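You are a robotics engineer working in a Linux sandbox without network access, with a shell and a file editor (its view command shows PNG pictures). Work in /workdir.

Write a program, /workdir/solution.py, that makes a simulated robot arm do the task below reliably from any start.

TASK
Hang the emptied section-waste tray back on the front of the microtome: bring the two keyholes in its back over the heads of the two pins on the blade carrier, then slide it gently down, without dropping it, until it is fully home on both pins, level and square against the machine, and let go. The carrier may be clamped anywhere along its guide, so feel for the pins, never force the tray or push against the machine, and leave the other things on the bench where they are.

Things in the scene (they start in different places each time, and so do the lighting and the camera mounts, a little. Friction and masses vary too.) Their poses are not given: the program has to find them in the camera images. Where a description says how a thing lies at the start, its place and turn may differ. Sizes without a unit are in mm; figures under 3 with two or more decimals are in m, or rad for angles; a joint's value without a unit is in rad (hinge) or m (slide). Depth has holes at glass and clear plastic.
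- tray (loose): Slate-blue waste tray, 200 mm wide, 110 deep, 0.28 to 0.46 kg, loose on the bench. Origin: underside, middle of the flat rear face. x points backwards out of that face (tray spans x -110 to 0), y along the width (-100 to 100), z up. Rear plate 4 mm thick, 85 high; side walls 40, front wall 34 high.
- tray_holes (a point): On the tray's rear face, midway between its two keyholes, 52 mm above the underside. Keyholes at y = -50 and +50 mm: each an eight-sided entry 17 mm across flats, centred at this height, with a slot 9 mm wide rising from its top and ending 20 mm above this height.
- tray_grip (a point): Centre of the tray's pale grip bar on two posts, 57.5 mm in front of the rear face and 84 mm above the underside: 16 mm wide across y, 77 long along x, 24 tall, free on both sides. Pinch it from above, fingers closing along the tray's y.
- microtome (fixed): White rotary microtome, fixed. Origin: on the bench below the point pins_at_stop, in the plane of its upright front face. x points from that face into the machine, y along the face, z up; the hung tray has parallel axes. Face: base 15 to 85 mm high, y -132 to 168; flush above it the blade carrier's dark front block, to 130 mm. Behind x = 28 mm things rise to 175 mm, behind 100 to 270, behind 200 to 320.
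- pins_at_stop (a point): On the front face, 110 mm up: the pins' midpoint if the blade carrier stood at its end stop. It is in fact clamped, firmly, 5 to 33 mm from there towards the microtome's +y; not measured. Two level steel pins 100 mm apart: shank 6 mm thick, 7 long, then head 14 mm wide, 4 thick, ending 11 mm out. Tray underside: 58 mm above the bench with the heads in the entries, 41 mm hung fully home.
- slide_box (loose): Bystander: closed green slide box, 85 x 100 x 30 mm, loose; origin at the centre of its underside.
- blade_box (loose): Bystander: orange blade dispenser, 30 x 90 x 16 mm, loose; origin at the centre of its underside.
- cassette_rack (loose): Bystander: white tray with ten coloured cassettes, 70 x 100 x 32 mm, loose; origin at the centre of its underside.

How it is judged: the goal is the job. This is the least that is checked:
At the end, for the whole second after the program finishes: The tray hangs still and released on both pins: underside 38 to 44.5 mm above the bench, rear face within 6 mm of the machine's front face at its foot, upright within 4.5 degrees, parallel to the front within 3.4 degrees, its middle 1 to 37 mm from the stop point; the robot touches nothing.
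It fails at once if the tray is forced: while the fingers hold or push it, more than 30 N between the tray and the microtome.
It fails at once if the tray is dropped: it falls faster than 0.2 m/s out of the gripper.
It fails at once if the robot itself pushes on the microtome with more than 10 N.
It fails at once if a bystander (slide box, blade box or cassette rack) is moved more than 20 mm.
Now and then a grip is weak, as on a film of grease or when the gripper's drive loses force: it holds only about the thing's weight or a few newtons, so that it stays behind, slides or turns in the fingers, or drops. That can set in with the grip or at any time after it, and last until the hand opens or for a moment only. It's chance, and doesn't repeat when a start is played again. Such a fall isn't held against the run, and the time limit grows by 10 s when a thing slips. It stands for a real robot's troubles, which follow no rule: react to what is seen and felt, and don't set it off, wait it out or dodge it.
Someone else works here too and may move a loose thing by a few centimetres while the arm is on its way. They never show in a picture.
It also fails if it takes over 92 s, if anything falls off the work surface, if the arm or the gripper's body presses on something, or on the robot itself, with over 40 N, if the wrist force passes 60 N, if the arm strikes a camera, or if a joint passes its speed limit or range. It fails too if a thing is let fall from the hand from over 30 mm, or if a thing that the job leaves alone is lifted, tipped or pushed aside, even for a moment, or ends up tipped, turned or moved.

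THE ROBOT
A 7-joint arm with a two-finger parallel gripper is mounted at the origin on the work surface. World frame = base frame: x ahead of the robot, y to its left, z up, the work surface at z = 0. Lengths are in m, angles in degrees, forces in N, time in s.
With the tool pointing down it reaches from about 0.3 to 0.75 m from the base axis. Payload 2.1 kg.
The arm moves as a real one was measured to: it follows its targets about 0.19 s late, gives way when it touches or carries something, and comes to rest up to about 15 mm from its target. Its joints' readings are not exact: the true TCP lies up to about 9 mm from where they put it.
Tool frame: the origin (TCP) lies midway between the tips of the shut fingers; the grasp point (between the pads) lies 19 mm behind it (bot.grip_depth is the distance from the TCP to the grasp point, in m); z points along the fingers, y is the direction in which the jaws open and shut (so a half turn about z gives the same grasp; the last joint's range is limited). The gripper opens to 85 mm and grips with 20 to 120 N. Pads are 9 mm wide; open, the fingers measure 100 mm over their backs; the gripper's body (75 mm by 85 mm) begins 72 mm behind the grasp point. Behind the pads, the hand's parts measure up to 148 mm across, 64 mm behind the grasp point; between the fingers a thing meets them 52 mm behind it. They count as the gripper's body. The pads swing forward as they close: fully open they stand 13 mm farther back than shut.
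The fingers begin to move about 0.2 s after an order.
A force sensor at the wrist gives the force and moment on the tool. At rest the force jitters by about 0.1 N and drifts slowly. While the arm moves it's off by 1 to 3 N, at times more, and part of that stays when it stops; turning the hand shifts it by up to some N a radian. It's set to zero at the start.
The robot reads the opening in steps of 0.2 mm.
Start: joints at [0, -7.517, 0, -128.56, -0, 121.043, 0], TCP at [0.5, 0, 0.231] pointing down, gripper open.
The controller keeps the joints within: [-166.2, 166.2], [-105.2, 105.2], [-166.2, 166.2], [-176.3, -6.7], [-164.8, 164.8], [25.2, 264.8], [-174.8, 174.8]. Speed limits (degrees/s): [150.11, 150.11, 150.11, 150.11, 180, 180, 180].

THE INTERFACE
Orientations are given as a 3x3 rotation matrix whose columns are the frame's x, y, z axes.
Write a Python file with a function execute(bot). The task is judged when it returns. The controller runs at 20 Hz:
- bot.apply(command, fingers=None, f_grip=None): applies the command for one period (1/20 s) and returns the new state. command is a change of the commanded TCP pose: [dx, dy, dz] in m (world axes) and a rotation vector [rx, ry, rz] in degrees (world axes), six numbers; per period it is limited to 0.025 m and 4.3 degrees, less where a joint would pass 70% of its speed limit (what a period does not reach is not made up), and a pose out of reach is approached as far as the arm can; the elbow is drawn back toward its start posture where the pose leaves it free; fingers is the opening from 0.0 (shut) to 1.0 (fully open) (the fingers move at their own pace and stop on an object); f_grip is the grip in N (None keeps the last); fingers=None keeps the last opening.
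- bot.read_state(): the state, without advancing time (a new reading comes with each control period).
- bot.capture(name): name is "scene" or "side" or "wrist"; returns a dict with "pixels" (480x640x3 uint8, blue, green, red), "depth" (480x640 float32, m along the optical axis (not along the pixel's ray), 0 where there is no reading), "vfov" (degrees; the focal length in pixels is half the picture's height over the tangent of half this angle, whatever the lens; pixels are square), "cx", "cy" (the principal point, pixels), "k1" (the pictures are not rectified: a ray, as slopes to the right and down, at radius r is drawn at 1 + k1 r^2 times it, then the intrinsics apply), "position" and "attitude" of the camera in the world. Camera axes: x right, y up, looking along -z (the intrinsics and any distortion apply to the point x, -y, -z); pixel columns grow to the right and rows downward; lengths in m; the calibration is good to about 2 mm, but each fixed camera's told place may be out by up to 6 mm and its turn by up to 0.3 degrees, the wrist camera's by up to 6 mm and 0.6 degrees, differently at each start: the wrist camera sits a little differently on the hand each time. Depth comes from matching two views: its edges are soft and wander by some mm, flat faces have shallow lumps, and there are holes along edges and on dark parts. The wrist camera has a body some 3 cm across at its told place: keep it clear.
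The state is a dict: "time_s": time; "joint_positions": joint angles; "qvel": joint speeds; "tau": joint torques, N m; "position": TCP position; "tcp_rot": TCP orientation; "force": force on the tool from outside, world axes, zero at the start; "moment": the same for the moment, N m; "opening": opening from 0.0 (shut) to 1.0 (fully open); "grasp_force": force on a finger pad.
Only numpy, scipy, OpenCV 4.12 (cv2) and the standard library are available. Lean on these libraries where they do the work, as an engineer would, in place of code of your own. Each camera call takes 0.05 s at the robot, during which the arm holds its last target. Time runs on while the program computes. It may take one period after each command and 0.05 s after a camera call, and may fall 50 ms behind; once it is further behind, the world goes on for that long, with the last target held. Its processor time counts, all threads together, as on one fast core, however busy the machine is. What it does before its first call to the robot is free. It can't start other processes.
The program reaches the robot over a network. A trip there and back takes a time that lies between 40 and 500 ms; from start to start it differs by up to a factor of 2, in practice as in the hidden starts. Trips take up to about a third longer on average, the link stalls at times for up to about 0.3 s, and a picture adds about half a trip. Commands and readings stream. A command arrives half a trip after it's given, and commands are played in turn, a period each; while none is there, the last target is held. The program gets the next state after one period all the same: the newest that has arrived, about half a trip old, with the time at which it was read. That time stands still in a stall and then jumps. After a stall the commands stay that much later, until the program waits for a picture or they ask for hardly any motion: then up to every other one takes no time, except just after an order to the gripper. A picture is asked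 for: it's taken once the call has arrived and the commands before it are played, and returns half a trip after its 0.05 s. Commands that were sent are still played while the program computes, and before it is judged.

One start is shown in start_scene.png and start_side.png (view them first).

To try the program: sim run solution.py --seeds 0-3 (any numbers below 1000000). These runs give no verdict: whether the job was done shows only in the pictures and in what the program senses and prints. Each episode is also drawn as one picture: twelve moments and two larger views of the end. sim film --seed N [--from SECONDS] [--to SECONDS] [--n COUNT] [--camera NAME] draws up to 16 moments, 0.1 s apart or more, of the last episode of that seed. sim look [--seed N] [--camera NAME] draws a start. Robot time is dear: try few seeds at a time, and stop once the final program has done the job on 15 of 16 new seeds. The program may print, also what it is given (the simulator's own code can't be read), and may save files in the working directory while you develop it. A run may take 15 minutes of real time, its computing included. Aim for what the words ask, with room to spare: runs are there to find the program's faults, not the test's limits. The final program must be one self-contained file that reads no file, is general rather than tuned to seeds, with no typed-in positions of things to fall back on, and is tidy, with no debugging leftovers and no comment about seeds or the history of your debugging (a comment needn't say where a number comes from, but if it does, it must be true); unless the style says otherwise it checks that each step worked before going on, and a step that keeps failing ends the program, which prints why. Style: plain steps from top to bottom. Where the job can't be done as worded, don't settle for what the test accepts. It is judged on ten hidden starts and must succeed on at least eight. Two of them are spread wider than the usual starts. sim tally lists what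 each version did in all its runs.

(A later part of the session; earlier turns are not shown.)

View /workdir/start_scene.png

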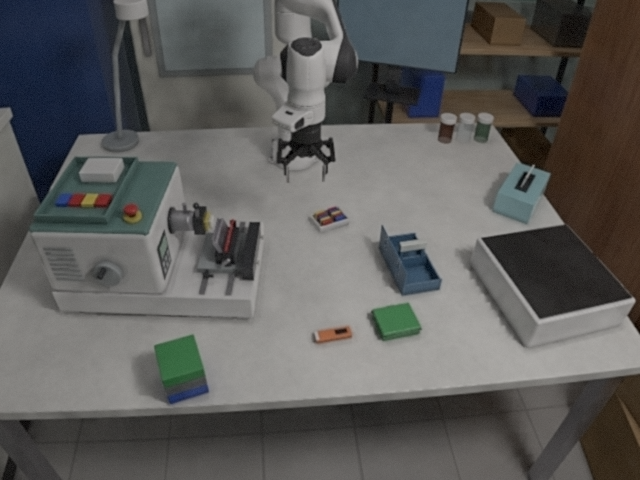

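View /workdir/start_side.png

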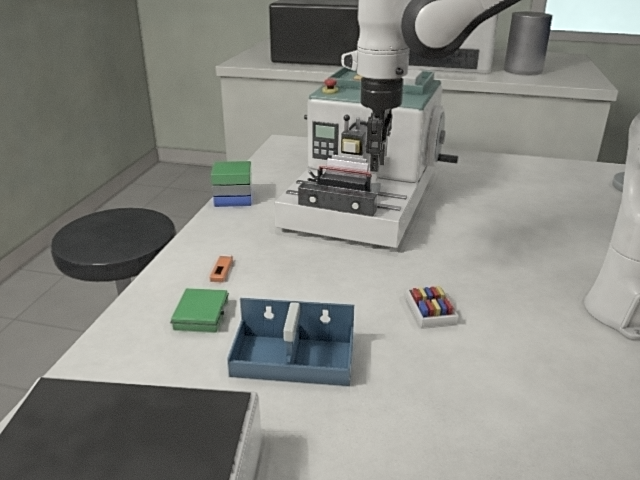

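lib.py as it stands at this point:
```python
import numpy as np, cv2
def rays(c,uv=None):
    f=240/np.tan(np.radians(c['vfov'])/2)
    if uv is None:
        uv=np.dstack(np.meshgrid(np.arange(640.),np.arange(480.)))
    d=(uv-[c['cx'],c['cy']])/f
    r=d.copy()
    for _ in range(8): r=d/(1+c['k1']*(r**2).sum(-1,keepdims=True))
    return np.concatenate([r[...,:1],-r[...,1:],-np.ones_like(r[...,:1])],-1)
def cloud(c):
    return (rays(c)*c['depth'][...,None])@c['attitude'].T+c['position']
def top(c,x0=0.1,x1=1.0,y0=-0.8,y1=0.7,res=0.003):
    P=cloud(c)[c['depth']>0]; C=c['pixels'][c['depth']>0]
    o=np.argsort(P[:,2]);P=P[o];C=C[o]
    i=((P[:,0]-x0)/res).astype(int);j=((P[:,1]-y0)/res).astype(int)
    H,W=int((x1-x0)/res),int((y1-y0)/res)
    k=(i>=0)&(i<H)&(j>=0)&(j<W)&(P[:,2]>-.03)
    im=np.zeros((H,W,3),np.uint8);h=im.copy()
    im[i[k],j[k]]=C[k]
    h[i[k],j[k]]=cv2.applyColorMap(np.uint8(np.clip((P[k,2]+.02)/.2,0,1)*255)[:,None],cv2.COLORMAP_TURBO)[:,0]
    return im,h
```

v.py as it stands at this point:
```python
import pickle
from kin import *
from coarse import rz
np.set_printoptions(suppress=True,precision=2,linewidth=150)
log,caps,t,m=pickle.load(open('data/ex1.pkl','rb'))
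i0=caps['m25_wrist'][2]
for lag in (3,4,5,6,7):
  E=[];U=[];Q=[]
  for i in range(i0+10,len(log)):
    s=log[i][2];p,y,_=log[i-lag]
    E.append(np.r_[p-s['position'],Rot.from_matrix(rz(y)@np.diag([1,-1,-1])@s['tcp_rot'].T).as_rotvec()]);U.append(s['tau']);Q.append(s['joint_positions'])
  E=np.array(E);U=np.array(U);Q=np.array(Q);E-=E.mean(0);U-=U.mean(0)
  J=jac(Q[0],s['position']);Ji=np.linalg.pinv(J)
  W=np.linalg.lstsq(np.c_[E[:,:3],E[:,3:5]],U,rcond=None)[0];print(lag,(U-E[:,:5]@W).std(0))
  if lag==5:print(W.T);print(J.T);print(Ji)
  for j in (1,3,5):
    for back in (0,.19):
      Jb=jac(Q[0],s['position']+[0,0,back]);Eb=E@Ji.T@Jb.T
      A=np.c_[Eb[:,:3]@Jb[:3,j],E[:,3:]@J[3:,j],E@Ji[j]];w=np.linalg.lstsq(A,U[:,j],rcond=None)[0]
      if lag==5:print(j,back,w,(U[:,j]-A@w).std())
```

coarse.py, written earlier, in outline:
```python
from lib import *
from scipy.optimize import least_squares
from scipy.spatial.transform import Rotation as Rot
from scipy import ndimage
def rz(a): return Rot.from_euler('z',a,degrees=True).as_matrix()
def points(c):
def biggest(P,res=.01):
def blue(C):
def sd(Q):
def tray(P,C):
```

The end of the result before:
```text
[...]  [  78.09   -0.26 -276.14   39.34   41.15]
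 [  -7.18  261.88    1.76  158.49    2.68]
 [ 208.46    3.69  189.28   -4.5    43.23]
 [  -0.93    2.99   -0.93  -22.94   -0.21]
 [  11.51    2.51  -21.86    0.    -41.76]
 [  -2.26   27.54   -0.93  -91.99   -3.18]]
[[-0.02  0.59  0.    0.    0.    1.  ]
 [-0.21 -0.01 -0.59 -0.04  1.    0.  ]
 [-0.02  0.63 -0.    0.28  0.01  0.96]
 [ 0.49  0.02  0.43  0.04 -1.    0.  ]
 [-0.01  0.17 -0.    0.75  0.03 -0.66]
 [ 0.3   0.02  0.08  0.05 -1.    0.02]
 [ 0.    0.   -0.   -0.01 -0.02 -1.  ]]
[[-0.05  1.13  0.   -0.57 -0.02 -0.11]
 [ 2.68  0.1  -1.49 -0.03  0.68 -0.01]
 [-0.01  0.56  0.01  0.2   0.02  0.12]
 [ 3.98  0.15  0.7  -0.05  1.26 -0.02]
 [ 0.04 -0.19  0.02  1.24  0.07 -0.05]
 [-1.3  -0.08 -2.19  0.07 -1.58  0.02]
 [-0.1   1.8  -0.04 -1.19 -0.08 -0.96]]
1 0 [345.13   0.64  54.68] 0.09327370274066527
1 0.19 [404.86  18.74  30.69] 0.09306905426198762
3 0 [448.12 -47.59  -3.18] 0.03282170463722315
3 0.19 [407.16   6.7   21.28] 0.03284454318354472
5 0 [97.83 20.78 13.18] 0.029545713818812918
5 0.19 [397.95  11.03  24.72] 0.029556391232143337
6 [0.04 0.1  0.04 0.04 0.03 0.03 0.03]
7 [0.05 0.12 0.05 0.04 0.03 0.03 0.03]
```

```bash
cd /workdir; cat > v.py <<'E'
import pickle
from lib import *
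log,caps,t,m=pickle.load(open('data/ex1.pkl','rb'))
r=[]
for k in ['a130','m40','m25']:
    c=caps[k+'_wrist'][0];z=cloud(c)[...,2]
    h=cv2.applyColorMap(np.uint8(np.clip((z+.01)/.19,0,1)*255),cv2.COLORMAP_TURBO);h[c['depth']==0]=0
    h2=cv2.applyColorMap(np.uint8((z%.01)/.01*255),cv2.COLORMAP_TWILIGHT);h2[c['depth']==0]=0
    r.append(np.hstack([c['pixels'],h,h2]))
cv2.imwrite('pics/a.png',np.vstack(r))
E
python3 v.py
```

View /workdir/pics/a.png

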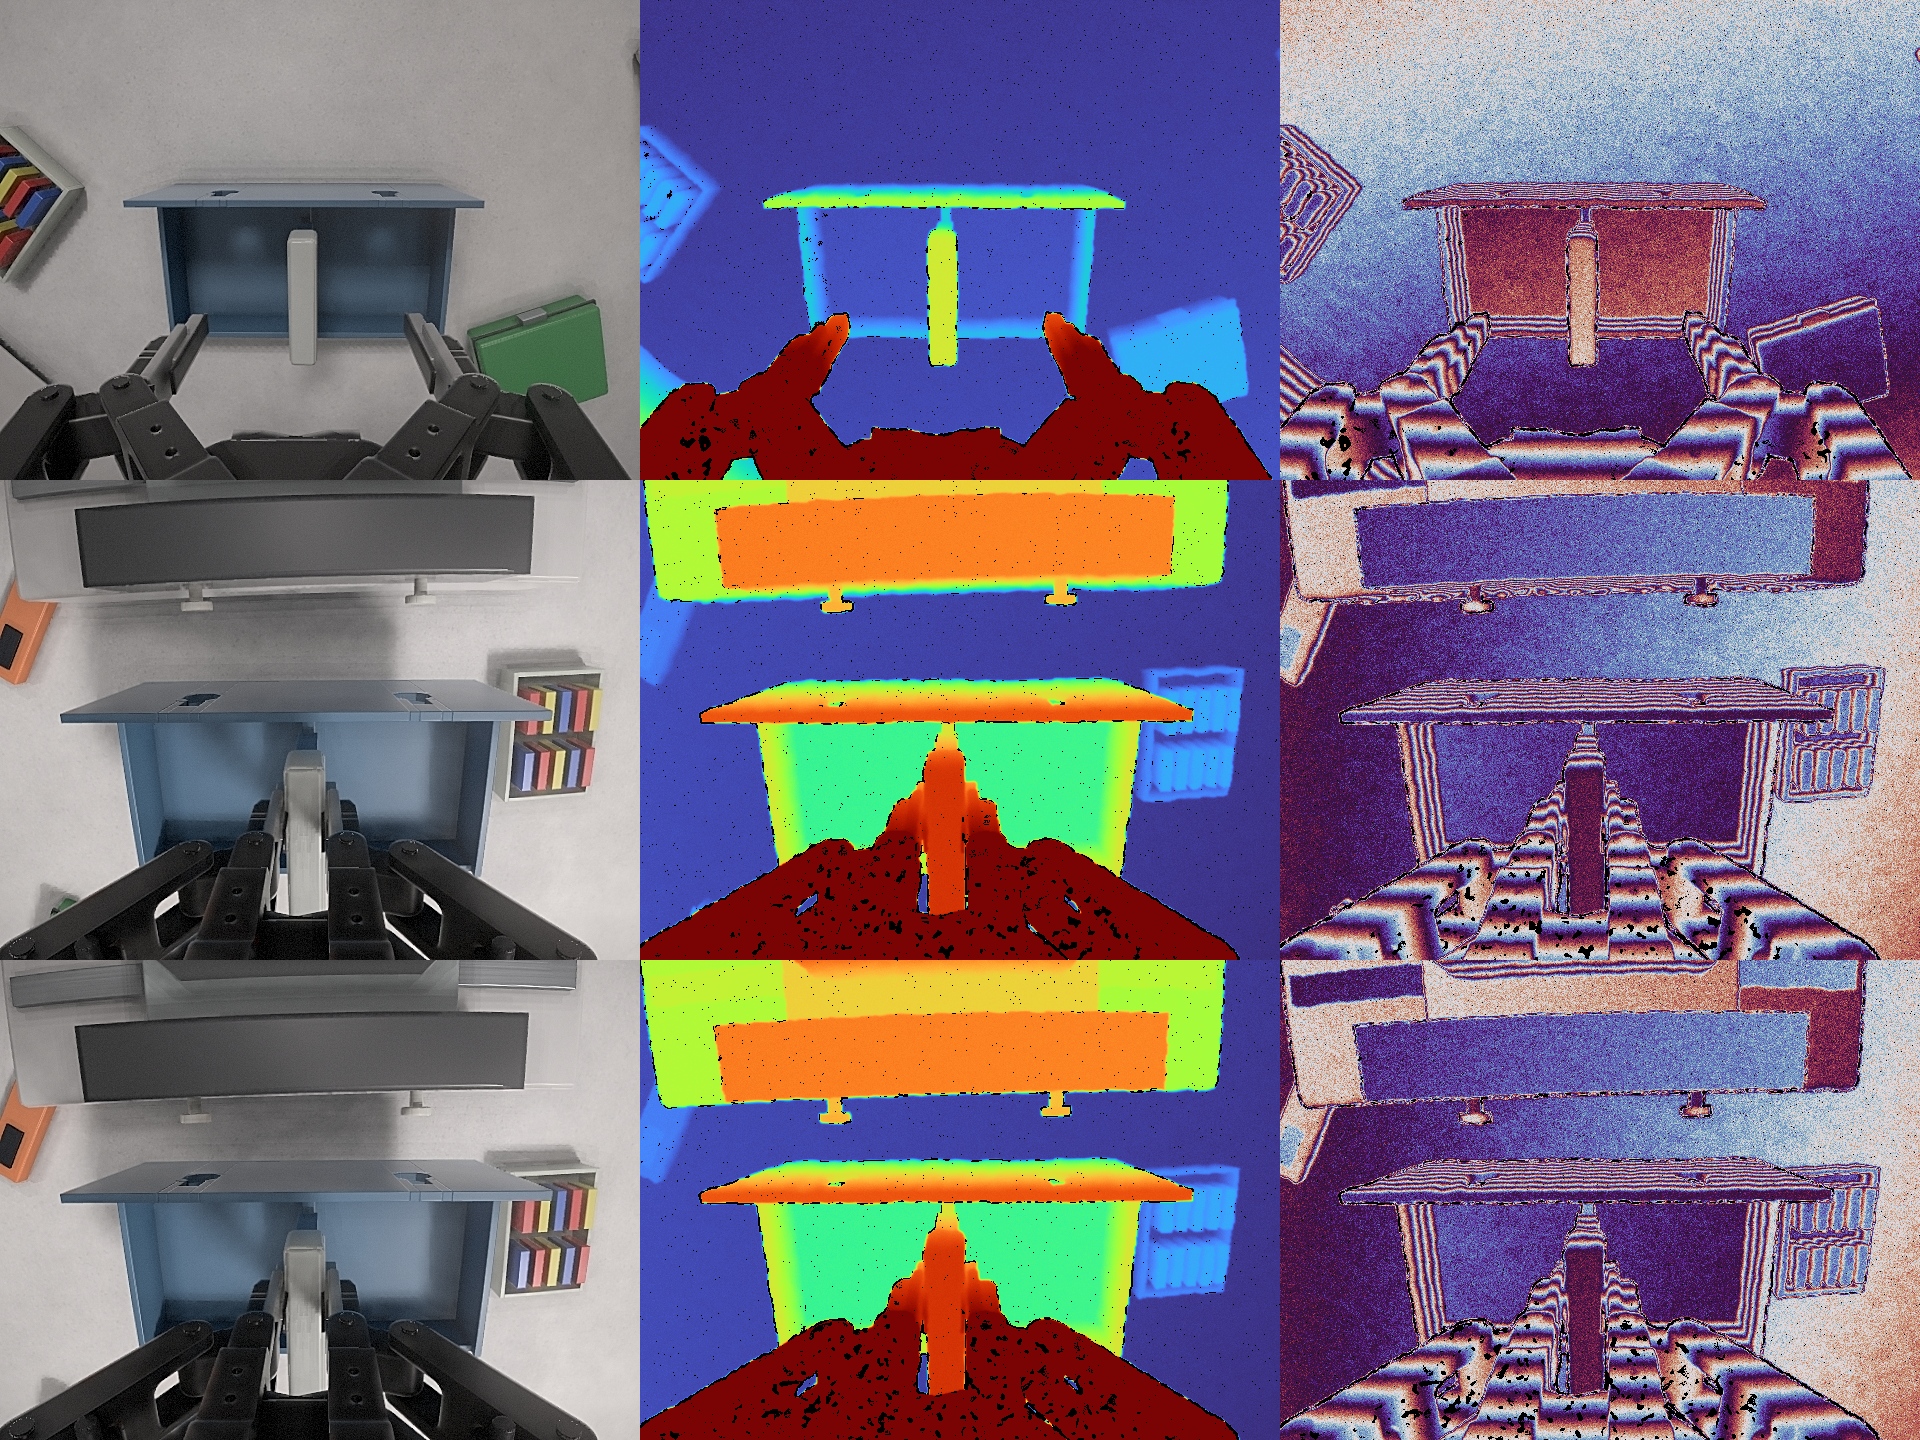

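```bash
cd /workdir; cat > v.py <<'E'
import pickle
from lib import *
from coarse import *
np.set_printoptions(suppress=True,precision=2,linewidth=150)
log,caps,t,m=pickle.load(open('data/ex1.pkl','rb'))
def plane(Q):
    A=np.c_[Q[:,:2]-Q[:,:2].mean(0),np.ones(len(Q))];k=np.ones(len(Q),bool)
    for _ in range(4):
        w=np.linalg.lstsq(A[k],Q[k,2],rcond=None)[0];r=A@w-Q[:,2];k=abs(r)<3*np.median(abs(r))
    return np.r_[np.degrees(w[:2]),w[2],r[k].std()]
for k in ['m40','m25','end']:
    c=caps[k+'_wrist'][0];P=(cloud(c)-[m[0],m[1],0])@rz(m[2])*1e3;P=P[c['depth']>0]
    x,y,z=P.T
    B=P[(abs(z-130)<7)&(x>-10)&(x<45)];print(k,'block',plane(B),cv2.minAreaRect(np.float32(B[abs(B[:,2]-np.median(B[:,2]))<2,:2])))
    print('base',plane(P[(abs(z-85)<7)&(x>5)]),'bench',plane(P[(abs(z)<10)]),'floor',plane(P[(abs(z-60)<10)&(x<-30)]),'plate',plane(P[(abs(z-143)<5)&(x<-15)&(x>-50)&(abs(y-19)>30)]),'bar',np.median(z[(abs(z-154)<6)&(x<-60)&(abs(y-19)<6)]))
    p=P[(z>105)&(z<122)&(x<np.percentile(B[:,0],1)-6)&(x>-18)]
    for s in(-1,1):print(np.percentile(p[(p[:,1]-19)*s>0],[2,50,98],axis=0).T.ravel())
    print(c['position'],caps[k+'_wrist'][1]['position'])
E
python3 v.py
```

```text
m40 block [  0.13   0.68 132.88   0.63] ((17.017894744873047, 22.756546020507812), (30.987089157104492, 181.17213439941406), 0.8722874522209167)
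base [ 0.36  0.7  88.03  0.67] bench [0.16 0.69 2.2  0.64] floor [-0.14 -0.42 63.95  0.6 ] plate [-171.82    0.59  141.96    1.82] bar 155.7136693431052
[ -7.75  -6.35  -4.88 -34.61 -26.78 -21.87 108.1  117.47 119.95]
[ -9.83  -8.01  -4.97  65.51  70.74  78.66 105.92 118.52 121.11]
[ 0.61 -0.04  0.3 ] [0.6  0.03 0.12]
m25 block [  0.13   0.67 132.89   0.61] ((17.011642456054688, 22.44916534423828), (30.376319885253906, 181.0208282470703), 0.8176702260971069)
base [ 0.39  0.68 88.    0.73] bench [0.18 0.68 2.1  0.63] floor [-0.12 -0.47 63.94  0.6 ] plate [-11.45  -0.44 144.16   0.9 ] bar 155.8003777235417
[ -8.04  -6.01  -4.31 -34.71 -27.28 -22.36 106.04 117.53 119.88]
[ -9.96  -7.25  -4.3   65.59  70.38  77.43 106.06 118.01 120.77]
[ 0.61 -0.06  0.3 ] [0.6  0.02 0.12]
end block [  0.14   0.68 132.85   0.61] ((16.99502944946289, 22.398780822753906), (30.569826126098633, 181.47525024414062), 0.7540184855461121)
base [ 0.48  0.69 87.92  0.71] bench [0.16 0.68 2.04 0.63] floor [-0.28 -0.76 60.96  0.61] plate [ -2.69  -0.8  141.3    0.73] bar 152.80744332275208
[ -8.21  -6.09  -4.41 -35.68 -27.23 -22.33 106.62 117.45 119.6 ]
[-10.07  -7.33  -4.29  65.16  70.2   77.58 107.75 118.27 121.03]
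[ 0.61 -0.06  0.29] [0.59 0.02 0.12]
```

```bash
cd /workdir; cat > v.py <<'E'
import pickle,glob
from lib import *
np.set_printoptions(suppress=True,precision=2,linewidth=150)
for f in sorted(glob.glob('data/p_*.pkl')):
    d=pickle.load(open(f,'rb'));c=d['wrist'];s=d['s']
    P=((cloud(c)-s['position'])@s['tcp_rot'])[c['depth']>0]*1e3
    out=[]
    for sg in(-1,1):
        Q=P[(abs(P[:,0])<25)&(abs(P[:,1]*sg-46)<16)&(P[:,2]>-45)&(P[:,2]<5)]
        tip=np.percentile(Q[:,2],98);Q=Q[Q[:,2]>tip-20];out.append(np.r_[np.median(Q[:,:2],0),tip,len(Q)])
    print(*out,np.mean(out,0), (c['position']-s['position'])@s['tcp_rot']*1e3)
log,caps,t,m=pickle.load(open('data/ex1.pkl','rb'))
r=[]
for k in ['a130','m25']:
    p=caps[k+'_wrist'][0]['pixels'].astype(float)
    r.append(np.uint8(np.clip((p[...,0]-p[...,2])*2.5+60,0,255)))
cv2.imwrite('pics/a.png',cv2.resize(np.hstack(r),None,fx=1.5,fy=1.5))
E
python3 v.py
```

View /workdir/pics/a.png

```text
[  0.76 -46.14  -7.42 389.  ] [  0.47  42.32  -9.6  505.  ] [  0.62  -1.91  -8.51 447.  ] [ -77.63   -2.64 -170.97]
[ -3.69 -45.28  -9.99 433.  ] [ -3.1   43.59  -8.41 352.  ] [ -3.39  -0.85  -9.2  392.5 ] [ -77.63   -2.64 -170.98]
[ -1.76 -41.22 -11.12 459.  ] [ -1.14  47.11  -9.76 469.  ] [ -1.45   2.95 -10.44 464.  ] [ -77.63   -2.65 -170.98]
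[ -0.62 -47.13 -10.09 433.  ] [  0.04  42.27  -5.85 306.  ] [ -0.29  -2.43  -7.97 369.5 ] [ -77.63   -2.65 -170.98]
[ -7.64 -46.43  -7.43 434.  ] [ -8.26  41.61  -8.72 524.  ] [ -7.95  -2.41  -8.07 479.  ] [ -77.63   -2.64 -170.98]
[ -4.9  -45.53  -6.56 431.  ] [ -4.55  42.73  -7.17 480.  ] [ -4.72  -1.4   -6.87 455.5 ] [ -77.63   -2.65 -170.98]
```

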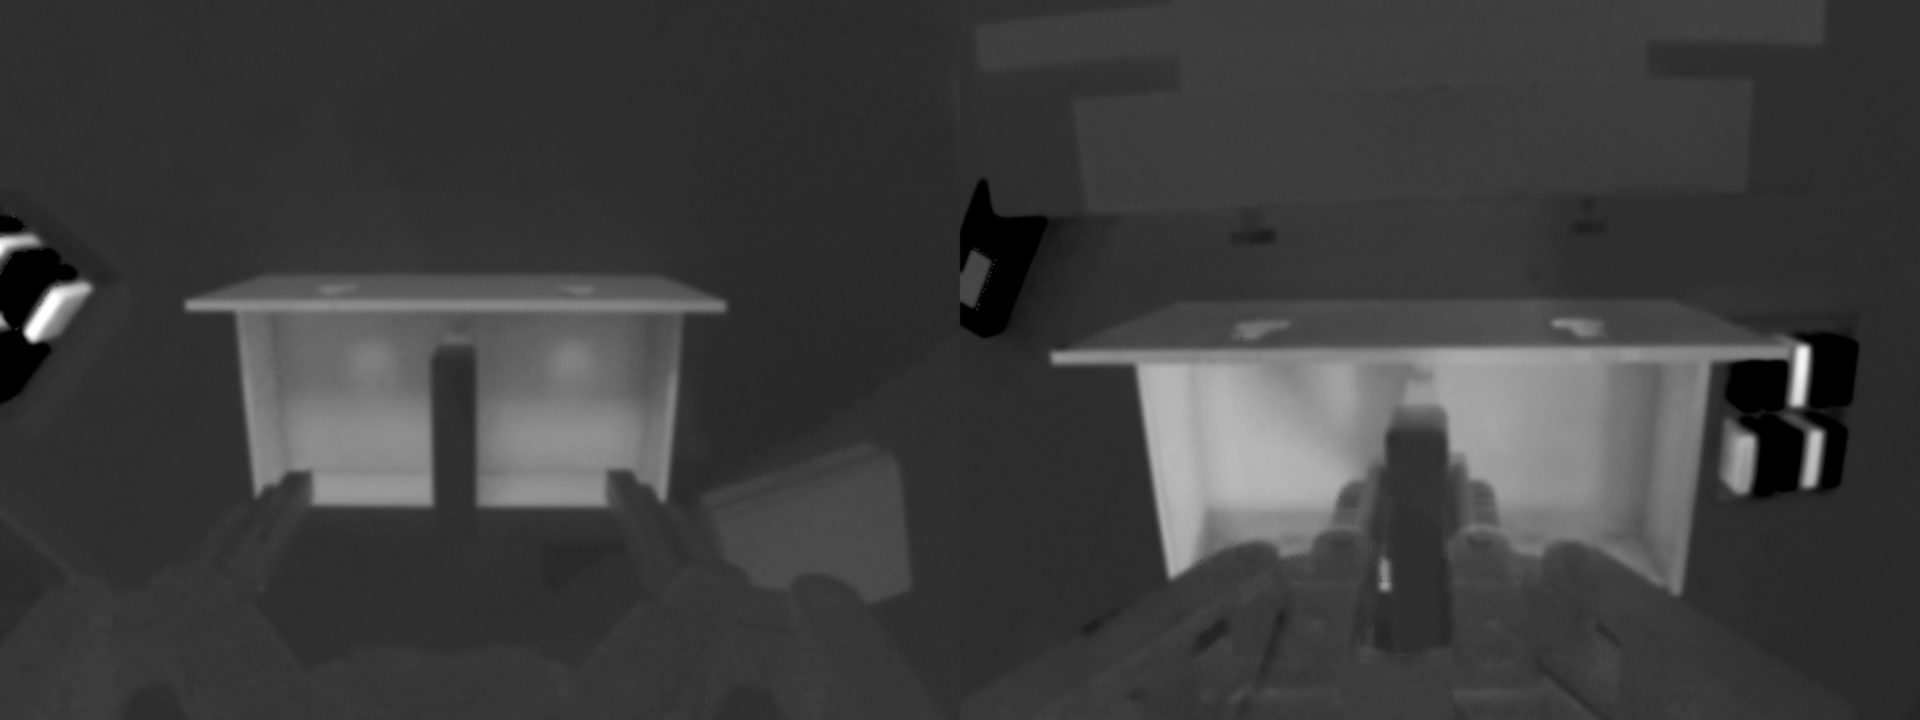

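```bash
cd /workdir; cat > solution.py <<'E'
"""Hang the waste tray on the two pins of the microtome's blade carrier.

The tray is pinched with the wrist camera on the side of its rear plate, so that one picture
shows both the held tray and the carrier. They are lined up against each other in that picture,
which cancels the errors of the arm and the camera mount; the force sensor then confirms that the
pins have entered and that they carry the tray.

Frames are 4x4 matrices. A "pose" is (x, y, z, yaw, pitch, roll) in m and degrees. The carrier's
frame has the microtome's axes and lies on the bench below the midpoint of the pins.
"""
import itertools

import cv2
import numpy as np
from scipy import ndimage
from scipy.optimize import least_squares
from scipy.spatial.transform import Rotation

MM = 1e-3
RATE = 20

# Boxes are (x0, x1, y0, y1, z0, z1), edges are pairs of end points.
TRAY_BOXES = MM * np.array([
    (-4, 0, -100, 100, 0, 85), (-110, 0, -100, 100, 0, 4), (-110, -106, -100, 100, 0, 34),
    (-110, 0, -100, -96, 0, 40), (-110, 0, 96, 100, 0, 40)])
TRAY_EDGES = MM * np.array([
    [(0, -97, 0), (0, 97, 0)], [(-4, -98, 85), (-4, 98, 85)], [(-110, -95, 34), (-110, 95, 34)],
    *[[(0, y, 3), (0, y, 82)] for y in (-100, 100)],
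    *[[(-1, y, 85), (-3, y, 85)] for y in (-100, 100)],
    *[[(-20, y, 40), (-105, y, 40)] for y in (-100, 100)]])
TRAY_CORNERS = MM * np.array([(x, y, 0) for x in (-110, 0) for y in (-100, 100)])
CARRIER_BOXES = MM * np.array([(0, 30, -90, 90, 85, 130), (0, 30, -112, 112, 15, 85)])
CARRIER_EDGES = MM * np.array([
    [(0, -88, 130), (0, 88, 130)], [(30, -88, 130), (30, 88, 130)],
    *[[(2, y, 130), (28, y, 130)] for y in (-90, 90)]])
PIN_HEADS = MM * np.array([(-9, -50, 115), (-9, 50, 115)])

PINCH = MM * np.array([-47, 0, 84])      # on the grip bar, above the centre of mass
ENTRY_Z, HOME_Z, CARRY_Z = 58 * MM, 41 * MM, 72 * MM
TURN_GAP, LOOK_GAP, READY_GAP = 125 * MM, 40 * MM, 17 * MM    # tray's rear face to the machine
LAST_JOINT_LIMIT = 171
GRIP_FORCE = 100

# The arm: modified DH rows (a, d, alpha), its springs and its joints' dry friction.
DH = [(0, .333, 0), (0, 0, -90), (0, .316, 90), (.0825, 0, 90), (-.0825, .384, -90), (0, 0, 90),
      (.088, .107, 90)]
JOINT_SPRINGS = np.diag([40, 30, 50, 25, 35, 25, 10])
FLANGE_SPRINGS = np.diag([400, 400, 400, 15, 15, 15])
JOINT_FRICTION = np.array([.65, 1.3, .55, .85, .55, .55, .3])


class Stop(Exception):
    """The job cannot go on."""


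class Retry(Exception):
    """A step failed in a way that a fresh grip may cure."""


# ---------------------------------------------------------------- geometry

def frame(x=0., y=0., z=0., yaw=0., pitch=0., roll=0.):
    T = np.eye(4)
    T[:3, :3] = Rotation.from_euler("ZYX", [yaw, pitch, roll], degrees=True).as_matrix()
    T[:3, 3] = x, y, z
    return T


def rigid(rotation, position):
    T = np.eye(4)
    T[:3, :3], T[:3, 3] = rotation, position
    return T


def pose_of(T):
    return np.r_[T[:3, 3], Rotation.from_matrix(T[:3, :3]).as_euler("ZYX", degrees=True)]


def to_world(T, points):
    return points @ T[:3, :3].T + T[:3, 3]


def to_local(T, points):
    return (points - T[:3, 3]) @ T[:3, :3]


def wrap(angle):
    return (angle + 180) % 360 - 180


def difference(A, B):
    """Distance and angle between two frames."""
    turn = Rotation.from_matrix(A[:3, :3].T @ B[:3, :3]).magnitude()
    return np.linalg.norm(A[:3, 3] - B[:3, 3]), np.degrees(turn)


inv = np.linalg.inv
FLIP = frame(roll=180)       # the "hand" frame is the tool frame with z up


# ---------------------------------------------------------------- vision

class View:
    """One picture with its points in the world."""
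    rays = {}

    def __init__(self, name, shot):
        self.pixels, self.depth = shot["pixels"].astype(np.float32), shot["depth"]
        self.camera = rigid(shot["attitude"], shot["position"]) @ FLIP
        self.focal = 240 / np.tan(np.radians(shot["vfov"]) / 2)
        self.centre, self.k1 = np.array([shot["cx"], shot["cy"]]), shot["k1"]
        if name not in View.rays:
            drawn = (np.dstack(np.meshgrid(np.arange(640), np.arange(480))) - self.centre) / self.focal
            radius = np.linspace(0, 1.3, 200)
            shrink = 1 + self.k1 * radius ** 2
            scale = np.interp(np.linalg.norm(drawn, axis=2), radius * shrink, shrink)
            View.rays[name] = np.dstack([drawn / scale[..., None], np.ones_like(scale)])[::2, ::2]
        valid = self.depth[::2, ::2] > 0
        self.points = to_world(self.camera, (View.rays[name] * self.depth[::2, ::2, None])[valid])
        self.colours = self.pixels[::2, ::2][valid]

    def level(self):
        """Shift a fixed camera's points so that the bench lies at z = 0."""
        x, y, z = self.points.T
        self.points[:, 2] -= np.median(z[(abs(z) < .02) & (np.hypot(x, y) < .8)])
        return self

    def project(self, points):
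        """Pixel and depth of each point."""
        local = to_local(self.camera, points)
        slope = local[:, :2] / local[:, 2:]
        bend = 1 + self.k1 * np.minimum((slope ** 2).sum(1, keepdims=True), 2)
        return self.centre + self.focal * slope * bend, local[:, 2]

    def blue_points(self):
        b, g, r = self.colours.T
        return self.points[(b > 1.2 * r + 3) & (b > 1.08 * g) & (g > 1.1 * r)]


def thin(points, count):
    return points[::max(1, len(points) // count)]


def largest_patch(points, cell):
    """The points of the largest connected patch, seen from above."""
    if len(points) == 0:
        return points
    i, j = ((points[:, :2] - points[:, :2].min(0)) / cell).astype(int).T
    grid = np.zeros((i.max() + 1, j.max() + 1), bool)
    grid[i, j] = True
    labels, _ = ndimage.label(grid, np.ones((3, 3)))
    return points[labels[i, j] == 1 + np.bincount(labels.ravel())[1:].argmax()]


def faces_towards(boxes, eye):
    """Those faces of the boxes that look towards the eye, as flat boxes."""
    faces = []
    for box, axis, side in itertools.product(boxes, range(3), range(2)):
        level = box[2 * axis + side]
        if (eye[axis] > level) == bool(side):
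            faces.append(box.copy())
            faces[-1][2 * axis:2 * axis + 2] = level
    return np.array(faces)


def offsets_from(boxes, points):
    """The vector to each point from the nearest place on the boxes."""
    away = points[:, None] - np.clip(points[:, None], boxes[:, ::2], boxes[:, 1::2])
    return away[np.arange(len(points)), (away ** 2).sum(2).argmin(1)]


def nudged(T, step):
    """The frame moved in its own axes by mm and turned by hundredths of a radian."""
    return T @ rigid(cv2.Rodrigues(step[3:6] / 100)[0], step[:3] * MM)


def fit_surfaces(boxes, points, T, free=(0, 1, 2, 3, 4, 5), noise=2 * MM):
    """Fit boxes to points. Returns their frame and the share of points that lie on them."""
    spread = np.eye(6)[:, free]

    def misfit(step):
        return offsets_from(boxes, to_local(nudged(T, spread @ step), points)).ravel() / noise

    fit = least_squares(misfit, np.zeros(len(free)), loss="soft_l1", x_scale=10, max_nfev=15, ftol=1e-3)
    return nudged(T, spread @ fit.x), np.mean(np.linalg.norm(fit.fun.reshape(-1, 3), axis=1) < 1.5)


def find_edges(view, edges, T, reach):
    """Points along the model's edges, with the place and normal of each one's edge in the picture."""
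    counts = [int(np.linalg.norm(b - a) / (3 * MM)) + 4 for a, b in edges]
    samples = np.vstack([np.linspace(a, b, n) for (a, b), n in zip(edges, counts)])
    along = np.repeat(edges[:, 1] - edges[:, 0], counts, axis=0)
    pixel, distance = view.project(to_world(T, samples))
    normal = (view.project(to_world(T, samples + .01 * along))[0] - pixel)[:, ::-1] * [1, -1]
    normal /= np.linalg.norm(normal, axis=1, keepdims=True)
    steps = np.arange(-reach, reach + .1, .25)
    lines = np.float32(pixel[:, None] + steps[:, None] * normal[:, None])
    red = cv2.GaussianBlur(view.pixels[..., 2], (0, 0), .8)
    slope = abs(np.gradient(cv2.remap(red, lines, None, cv2.INTER_CUBIC), .25, axis=1))
    peak = slope.argmax(1)
    depth = cv2.remap(view.depth, lines, None, cv2.INTER_NEAREST)
    hidden = ((depth > 0) & (depth < distance[:, None] - 15 * MM)).any(1)
    good = ((slope.max(1) > 3) & (peak > 0) & (peak < len(steps) - 1) & ~hidden
            & (abs(pixel - [320, 240]) < [312, 232]).all(1))
    return samples[good], (pixel + steps[peak, None] * normal)[good], normal[good]


def fit_edges(view, faces, edges, points, T):
    """Refine a frame on the picture's edges and on the points, whose depth scale is left free."""
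    eye = view.camera[:3, 3]
    points = points[np.linalg.norm(offsets_from(faces, to_local(T, points)), axis=1) < 3 * MM]
    scale = 0.
    for reach in (5, 2.5):
        samples, found, normal = find_edges(view, edges, T, reach)

        def misfit(step):
            moved = nudged(T, step)
            across = ((view.project(to_world(moved, samples))[0] - found) * normal).sum(1)
            scaled = eye + (points - eye) * (1 + step[6] / 100)
            off = offsets_from(faces, to_local(moved, scaled)).ravel()
            return np.r_[across / .4, off / (1.2 * MM), step[:6] / 10, step[6]]

        step = least_squares(misfit, np.r_[np.zeros(6), scale], loss="cauchy", max_nfev=10, ftol=1e-4).x
        T, scale = nudged(T, step), step[6]
    return T


def search_tray(points, noise):
    """The tray's frame from blue points alone, or None."""
    points = thin(largest_patch(points, 10 * MM), 300)
    if len(points) < 80:
        return None
    (x, y), _, turn = cv2.minAreaRect(np.float32(points[:, :2]))
    fits = [fit_surfaces(TRAY_BOXES, points, frame(x, y, 0, turn + k * 90) @ frame(55 * MM),
                         (0, 1, 2, 5), noise) for k in range(4)]
    return max(fits, key=lambda fit: fit[1])[0]


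def survey_tray(views):
    points = np.vstack([view.blue_points() for view in views])
    x, y, z = points.T
    return search_tray(points[(abs(z - .06) < .075) & (np.hypot(x, y) < .9) & (x > .15)], 3 * MM)


def track_tray(view, guess):
    """The tray's frame in a wrist picture, starting from a guess, or None."""
    points = view.blue_points()
    points = points[np.linalg.norm(to_local(guess, points) - [-.055, 0, .03], axis=1) < .2]
    points = thin(largest_patch(points, 5 * MM), 400)
    if len(points) < 200:
        return None
    faces = faces_towards(TRAY_BOXES, to_local(guess, view.camera[:3, 3]))
    tray, share = fit_surfaces(faces, points, guess)
    if share < .8:
        tray = search_tray(points, 2 * MM)
        faces = faces_towards(TRAY_BOXES, to_local(tray, view.camera[:3, 3]))
        tray, share = fit_surfaces(faces, points, tray)
    return fit_edges(view, faces, TRAY_EDGES, points, tray) if share >= .8 else None


def survey_carrier(scene, side):
    """The carrier's rough frame: at the middle of its travel on the base's white front face."""
    x, y, z = scene.points.T
    body = largest_patch(scene.points[(z > .2) & (z < .33) & (x > .15) & (np.hypot(x, y) < 1.15)], .01)
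    if len(body) < 200:
        raise Stop("the microtome is not in the scene picture")
    body = body[:, :2].mean(0)
    pale = np.ptp(side.colours, axis=1) < .25 * side.colours.max(1)
    near = np.linalg.norm(side.points[:, :2] - body, axis=1) < .5
    wall = side.points[pale & near & (abs(side.points[:, 2] - .05) < .022)]
    best = []
    for turn in np.radians(np.arange(360)):
        ahead = (body - wall[:, :2]) @ [np.cos(turn), np.sin(turn)]
        counts, bins = np.histogram(ahead, 40, (.22, .42))
        on_line = abs(ahead - bins[counts.argmax()] - 2.5 * MM) < 7 * MM
        best = max(best, wall[on_line], key=len)
    if len(best) < 80:
        raise Stop("the microtome's front face is not in the side picture")
    face = largest_patch(best, 15 * MM)[:, :2]
    middle = face.mean(0)
    inward = np.linalg.svd(face - middle, full_matrices=False)[2][1]
    inward *= np.sign(inward @ (body - middle))
    along = np.percentile((face - middle) @ [-inward[1], inward[0]], [1, 99])
    return frame(*middle, 0, np.degrees(np.arctan2(inward[1], inward[0]))) @ frame(y=along.mean())


def search_carrier(view, rough):
    """The carrier's frame from the top of its front block in a wrist picture, or None."""
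    local = to_local(rough, view.points)
    top = local[(abs(local - MM * np.array([15, 0, 130])) < MM * np.array([35, 150, 14])).all(1)]
    if len(top) < 1000:
        return None
    height = np.median(top[:, 2])
    top = largest_patch(top[abs(top[:, 2] - height) < 4 * MM], 2 * MM)
    (x, y), size, turn = cv2.minAreaRect(np.float32(top[:, :2]))
    if abs(max(size) - 180 * MM) > 8 * MM or abs(min(size) - 30 * MM) > 8 * MM:
        return None
    return rough @ frame(x, y, height, (turn + 45) % 90 - 45) @ frame(-15 * MM, 0, -130 * MM)


def track_carrier(view, guess):
    local = to_local(guess, view.points)
    points = thin(view.points[(local[:, 0] > 4 * MM) & (local[:, 0] < 26 * MM) & (abs(local[:, 1]) < .11)], 400)
    if len(points) < 200:
        raise Retry("the blade carrier is out of sight")
    eye = to_local(guess, view.camera[:3, 3])
    faces, edges = faces_towards(CARRIER_BOXES, eye), CARRIER_EDGES.copy()
    if eye[0] < 0:
        edges[0, :, 2] = 85 * MM       # seen from the front, the block's outline is its lower edge
    carrier, _ = fit_surfaces(faces, points, guess, (2, 3, 4))
    return fit_edges(view, faces, edges, points, carrier)


def pins_are_seen(view, carrier):
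    local = to_local(carrier, view.points)
    return all((np.linalg.norm(local - head, axis=1) < 5 * MM).sum() > 10 for head in PIN_HEADS)


def finger_offset(view, hand):
    """Where the wrist camera sees the middle of the open fingers, in the hand's frame."""
    local = to_local(hand, view.points)
    x, y, z = local.T
    pads = [local[(abs(x) < .025) & (abs(side * y - .046) < .016) & (abs(z - .013) < .016)] for side in (-1, 1)]
    if min(map(len, pads)) < 20:
        return np.zeros(3)
    x, y, _ = np.mean([np.median(pad, axis=0) for pad in pads], axis=0)
    return np.array([x + 3 * MM, y, 0])     # the camera sees mainly the pads' near sides


# ---------------------------------------------------------------- the arm

def jacobian(joints, reach):
    """Jacobian of the point that lies `reach` beyond the flange."""
    T, links = np.eye(4), []
    for (a, d, alpha), angle in zip(DH, joints):
        T = T @ frame(a, roll=alpha) @ frame(z=d, yaw=angle)
        links.append(T)
    tip = to_world(T, np.array([0, 0, reach]))
    return np.array([np.r_[np.cross(L[:3, 2], tip - L[:3, 3]), L[:3, 2]] for L in links]).T


def dither_twist(joints):
    """The shift of the target that loads every joint just up to its friction."""
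    flange, tip = jacobian(joints, 0), jacobian(joints, .1914)
    torque_per_twist = (JOINT_SPRINGS + flange.T @ FLANGE_SPRINGS @ flange) @ np.linalg.pinv(tip)
    signs = np.array(list(itertools.product((1, -1), repeat=7))).T
    twists, misfit, _, _ = np.linalg.lstsq(torque_per_twist / JOINT_FRICTION[:, None], signs, rcond=None)
    return 1.3 * twists[:, (misfit + 20 * np.linalg.norm(twists[:3], axis=0)).argmin()]


class Arm:
    """Moves the hand frame. `goal` is where it should be, `trim` makes up for the arm's sag.

    Dry friction leaves the joints several mm short of their targets, so for fine moves the
    target is dithered: the joints come free, while the hand itself hardly stirs.
    """

    def __init__(self, bot):
        self.bot = bot
        self.history = [bot.read_state()]
        self.goal, self.trim = pose_of(self.hand()), np.zeros(6)
        self.sent = frame(*self.goal)
        self.holding = False

    @property
    def state(self):
        return self.history[-1]

    def hand(self):
        return rigid(self.state["tcp_rot"], self.state["position"]) @ FLIP

    def force(self, count=4):
        return np.mean([state["force"] for state in self.history[-count:]], axis=0)

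    def error(self):
        errors = np.array([self.goal - pose_of(rigid(s["tcp_rot"], s["position"]) @ FLIP) for s in self.history[-4:]])
        errors[:, 3] = wrap(errors[:, 3])
        return errors.mean(0)

    def tick(self, twist=np.zeros(6), **gripper):
        target = frame(*(self.goal + self.trim))
        twist = twist * (1 if len(self.history) % 4 < 2 else -1)
        target = rigid(cv2.Rodrigues(twist[3:])[0] @ target[:3, :3], target[:3, 3] + twist[:3])
        turn = Rotation.from_matrix(target[:3, :3] @ self.sent[:3, :3].T).as_rotvec(degrees=True)
        self.history.append(self.bot.apply(np.r_[target[:3, 3] - self.sent[:3, 3], turn], **gripper))
        self.sent = target
        if self.holding and self.state["opening"] < .06:
            self.holding = False
            raise Retry("the tray slipped out of the fingers")

    def twist(self, fine):
        return dither_twist(self.state["joint_positions"]) if fine else np.zeros(6)

    def wait(self, seconds, fine=False, **gripper):
        twist = self.twist(fine)
        for _ in range(round(seconds * RATE)):
            self.tick(twist, **gripper)

    def pose_for(self, hand):
        """The pose of a hand frame, its yaw counted and limited to suit the last joint's range."""
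        pose = pose_of(hand)
        bearing = np.degrees(np.arctan2(pose[1], pose[0]))
        joint = wrap(bearing - pose[3])
        if abs(joint) > LAST_JOINT_LIMIT and abs(self.state["joint_positions"][6]) > 150:
            joint = np.copysign(joint, self.state["joint_positions"][6])
        pose[3] = bearing - np.clip(joint, -LAST_JOINT_LIMIT, LAST_JOINT_LIMIT)
        return pose

    def move(self, hand, speed=.2, fine=False, until=None):
        """Move in a straight line. Returns True if `until` ended the move early."""
        start, way = self.goal, self.pose_for(hand) - self.goal
        seconds = max(np.linalg.norm(way[:3]) / speed, abs(way[3:]).max() / 55, .25)
        share = np.linspace(0, 1, int(seconds * RATE) + 1)[1:]
        twist, force = self.twist(fine), self.force()
        for part in share if until else (1 - np.cos(np.pi * share)) / 2:
            self.goal = start + part * way
            self.tick(twist)
            if until and until():
                return True
            if np.linalg.norm(self.force(2) - force) > 18:
                self.goal = self.goal - self.error()
                raise Retry("the hand met something on its way")
        return False

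    def shift(self, vector, **options):
        return self.move(frame(*vector) @ frame(*self.goal), **options)

    def settle(self, tolerance, rounds=3):
        """Trim the target until the hand rests on its goal."""
        self.wait(.9, fine=True)
        for _ in range(rounds):
            error = self.error()
            if np.linalg.norm(error[:3]) < tolerance and abs(error[3:]).max() < 600 * tolerance:
                break
            self.trim += np.clip(error, [-.015] * 3 + [-2] * 3, [.015] * 3 + [2] * 3)
            self.wait(.9, fine=True)

    def look(self, name="wrist"):
        self.tick()
        view = View(name, self.bot.capture(name))
        self.history.append(self.bot.read_state())
        return view

    def close(self):
        self.wait(1.3, fingers=0., f_grip=GRIP_FORCE)
        self.holding = .08 < self.state["opening"] < .25
        return self.holding

    def open(self):
        self.holding = False
        self.wait(1., fingers=1.)
E
cat > v.py <<'E'
import pickle,glob,time
from solution import *
import solution as S
np.set_printoptions(suppress=True,precision=2,linewidth=150)
U=np.r_[1e3,1e3,1e3,1,1,1]
for f in sorted(glob.glob('data/p_*.pkl')):
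    d=pickle.load(open(f,'rb'));t0=time.process_time();a,b=View('scene',d['scene']).level(),View('side',d['side']).level()
    t=survey_tray([a,b]);t1=time.process_time();m=survey_carrier(a,b);t2=time.process_time()
    print(pose_of(t)*U,pose_of(m)*U,finger_offset(View('wrist',d['wrist']),rigid(d['s']['tcp_rot'],d['s']['position'])@FLIP)*1e3,round(t1-t0,2),round(t2-t1,2))
log,caps,t,m=pickle.load(open('data/ex1.pkl','rb'))
T=frame(t[0],t[1],0,t[2]);G=None;ims=[]
for k in ['a200','a130','a66','lift','m100','m60','m40','m25','end']:
    c,s,_=caps[k+'_wrist'];t0=time.process_time();v=View('wrist',c);H=rigid(s['tcp_rot'],s['position'])@FLIP
    if k[0]!='a':T=H@G
    T=track_tray(v,T);G=inv(H)@T;print(k,pose_of(T)*U,pose_of(inv(v.camera@FLIP@frame(yaw=90))@T)*U,round(time.process_time()-t0,2))
    E=[(TRAY_EDGES,T)]
    if k in('m40','m25','end'):
        C=search_carrier(v,frame(m[0],m[1],0,m[2])@frame(y=.019));C2=track_carrier(v,C);print('   ',pose_of(C)*U,pose_of(C2)*U,pins_are_seen(v,C2),pose_of(inv(C2)@T)*U);E.append((CARRIER_EDGES,C2))
    for e,X in E:
        sm,fo,no=find_edges(v,e,X,2.5);r=((v.project(to_world(X,sm))[0]-fo)*no).sum(1)
        out=[]
        for a,b in e:
            q=abs(np.linalg.norm(sm-a,axis=1)+np.linalg.norm(sm-b,axis=1)-np.linalg.norm(a-b))<1e-7
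            out.append('%d:%.2f/%.2f'%(q.sum(),np.median(r[q]),r[q].std()) if q.sum() else '-')
        print('      ',*out)
print(dither_twist(s['joint_positions'])*np.r_[1e3,1e3,1e3,57,57,57])
E
OMP_NUM_THREADS=1 OPENBLAS_NUM_THREADS=1 python3 v.py
```

```text
[491.78 205.83   5.52 145.55   0.     0.  ] [ 656.02 -124.93    0.    -98.45    0.      0.  ] [3.72 1.8  0.  ] 0.4 0.05
[525.57 318.54   7.87 117.86   0.     0.  ] [ 590.12 -200.32    0.    -88.26    0.      0.  ] [-0.36  1.07  0.  ] 0.2 0.05
[531.13 214.15   5.99 145.28   0.     0.  ] [607.2  -56.63   0.   -79.22   0.     0.  ] [ 1.58 -2.81  0.  ] 0.09 0.05
[705.18  96.86   5.09 -14.35   0.     0.  ] [ 588.12 -214.83    0.   -100.12    0.      0.  ] [2.55 2.67 0.  ] 0.07 0.05
[564.69 317.64   6.84  33.26   0.     0.  ] [484.16 -83.5    0.   -94.69   0.     0.  ] [-4.77  2.32  0.  ] 0.09 0.05
[ 523.02  292.87    5.45 -118.28    0.      0.  ] [ 546.4  -155.02    0.    -99.9     0.      0.  ] [-1.64  1.41  0.  ] 0.08 0.05
a200 [539.54 205.35   1.5  146.01   1.25  -0.21] [  57.35    6.53 -363.58   -0.2   -14.18    0.43] 0.18
       - 69:0.00/0.23 60:-0.50/0.50 5:0.50/0.75 4:-1.50/0.48 4:-0.12/0.12 4:0.50/0.00 32:0.00/0.27 32:0.00/0.27
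a130 [538.62 205.55   1.49 146.07   1.02  -0.22] [  45.9     8.69 -298.46   -0.11  -14.65   -0.23] 0.07
       2:0.88/0.12 69:0.00/0.37 43:0.00/0.17 7:0.50/0.86 26:-0.12/0.90 4:-0.50/0.18 4:0.00/0.11 31:0.00/0.25 31:0.00/0.23
a66 [537.63 206.13   1.72 146.13   0.83  -0.16] [  25.91    4.65 -237.27   -0.15  -14.5    -0.76] 0.09
       66:0.25/0.20 69:0.25/0.32 43:-0.25/0.18 30:0.25/0.29 30:-0.25/0.33 4:-0.12/0.21 4:0.00/0.18 27:0.25/0.22 24:0.00/0.22
lift [544.56 207.34  59.16 146.62   1.18   0.09] [  26.77    5.95 -238.21    0.36  -14.77   -0.11] 0.09
       68:0.00/0.24 69:0.00/0.29 1:0.00/0.00 30:0.00/0.26 30:-0.25/0.33 4:-0.50/0.27 4:0.38/0.28 32:0.00/0.85 30:0.00/0.21
m100 [593.52  56.56  57.54 -80.49   1.39  -1.02] [  26.55    5.64 -237.89    0.26  -14.99   -0.16] 0.1
       68:0.00/0.32 67:1.00/0.51 2:0.25/0.00 27:-1.00/0.81 30:0.00/0.24 4:0.12/0.21 4:0.00/0.18 32:0.00/0.24 30:0.00/0.21
m60 [602.11  13.9   58.19 -79.86   0.4   -0.55] [  26.68    5.75 -238.04    0.38  -14.79   -0.09] 0.08
       68:0.00/0.27 63:0.00/0.40 2:0.25/0.00 28:-0.12/0.64 30:-0.25/0.22 4:0.25/0.40 4:0.00/0.18 32:0.00/0.46 30:0.00/0.21
m40 [604.98  -6.04  60.02 -79.89  -0.28  -0.42] [  26.47    5.79 -237.56    0.47  -15.27   -0.09] 0.1
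    [613.5  -57.48   2.77 -79.07   0.     0.  ] [614.61 -58.13   2.65 -78.75  -0.41   0.63] True [-52.56   1.36  57.74  -1.15   0.11  -1.05]
       65:0.25/0.28 28:1.75/0.34 2:0.25/0.25 29:-1.00/0.74 30:0.88/0.53 4:-1.50/0.11 4:-1.00/0.18 32:0.25/0.71 30:0.00/0.31
       62:-0.50/0.25 62:0.00/0.19 12:0.00/0.20 12:0.00/0.23
m25 [605.47 -19.29  59.47 -79.88   0.07  -0.49] [  25.81    5.84 -238.32    0.44  -14.91   -0.12] 0.1
    [613.15 -57.93   2.82 -78.77   0.     0.  ] [614.19 -57.61   2.74 -78.71  -0.13   0.69] True [-39.16  -0.36  56.83  -1.17   0.18  -1.18]
       31:1.50/0.18 19:2.00/0.99 2:1.38/0.12 18:-1.63/0.52 21:2.00/0.28 4:-0.12/0.21 4:-0.13/0.21 32:0.00/0.62 30:0.00/0.20
       62:0.00/0.23 62:0.00/0.19 12:0.00/0.16 12:-0.12/0.25
end [603.43 -19.24  56.35 -79.68   0.26  -0.73] [  26.67    5.84 -238.06    0.46  -14.87   -0.06] 0.1
    [613.06 -57.6    2.79 -79.02   0.     0.  ] [614.29 -58.35   2.59 -78.7   -0.49   0.69] True [-40.02  -2.34  54.14  -0.98   0.74  -1.43]
       67:0.00/0.25 63:0.50/0.53 1:0.25/0.00 29:-0.50/0.78 30:0.25/0.27 4:-0.37/0.21 4:-0.25/0.18 32:0.00/0.71 30:0.00/0.21
       62:-0.25/0.24 62:0.00/0.22 12:0.00/0.23 12:0.00/0.19
[-4.25 -0.03  2.79 -0.45 -1.01  1.18]
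```

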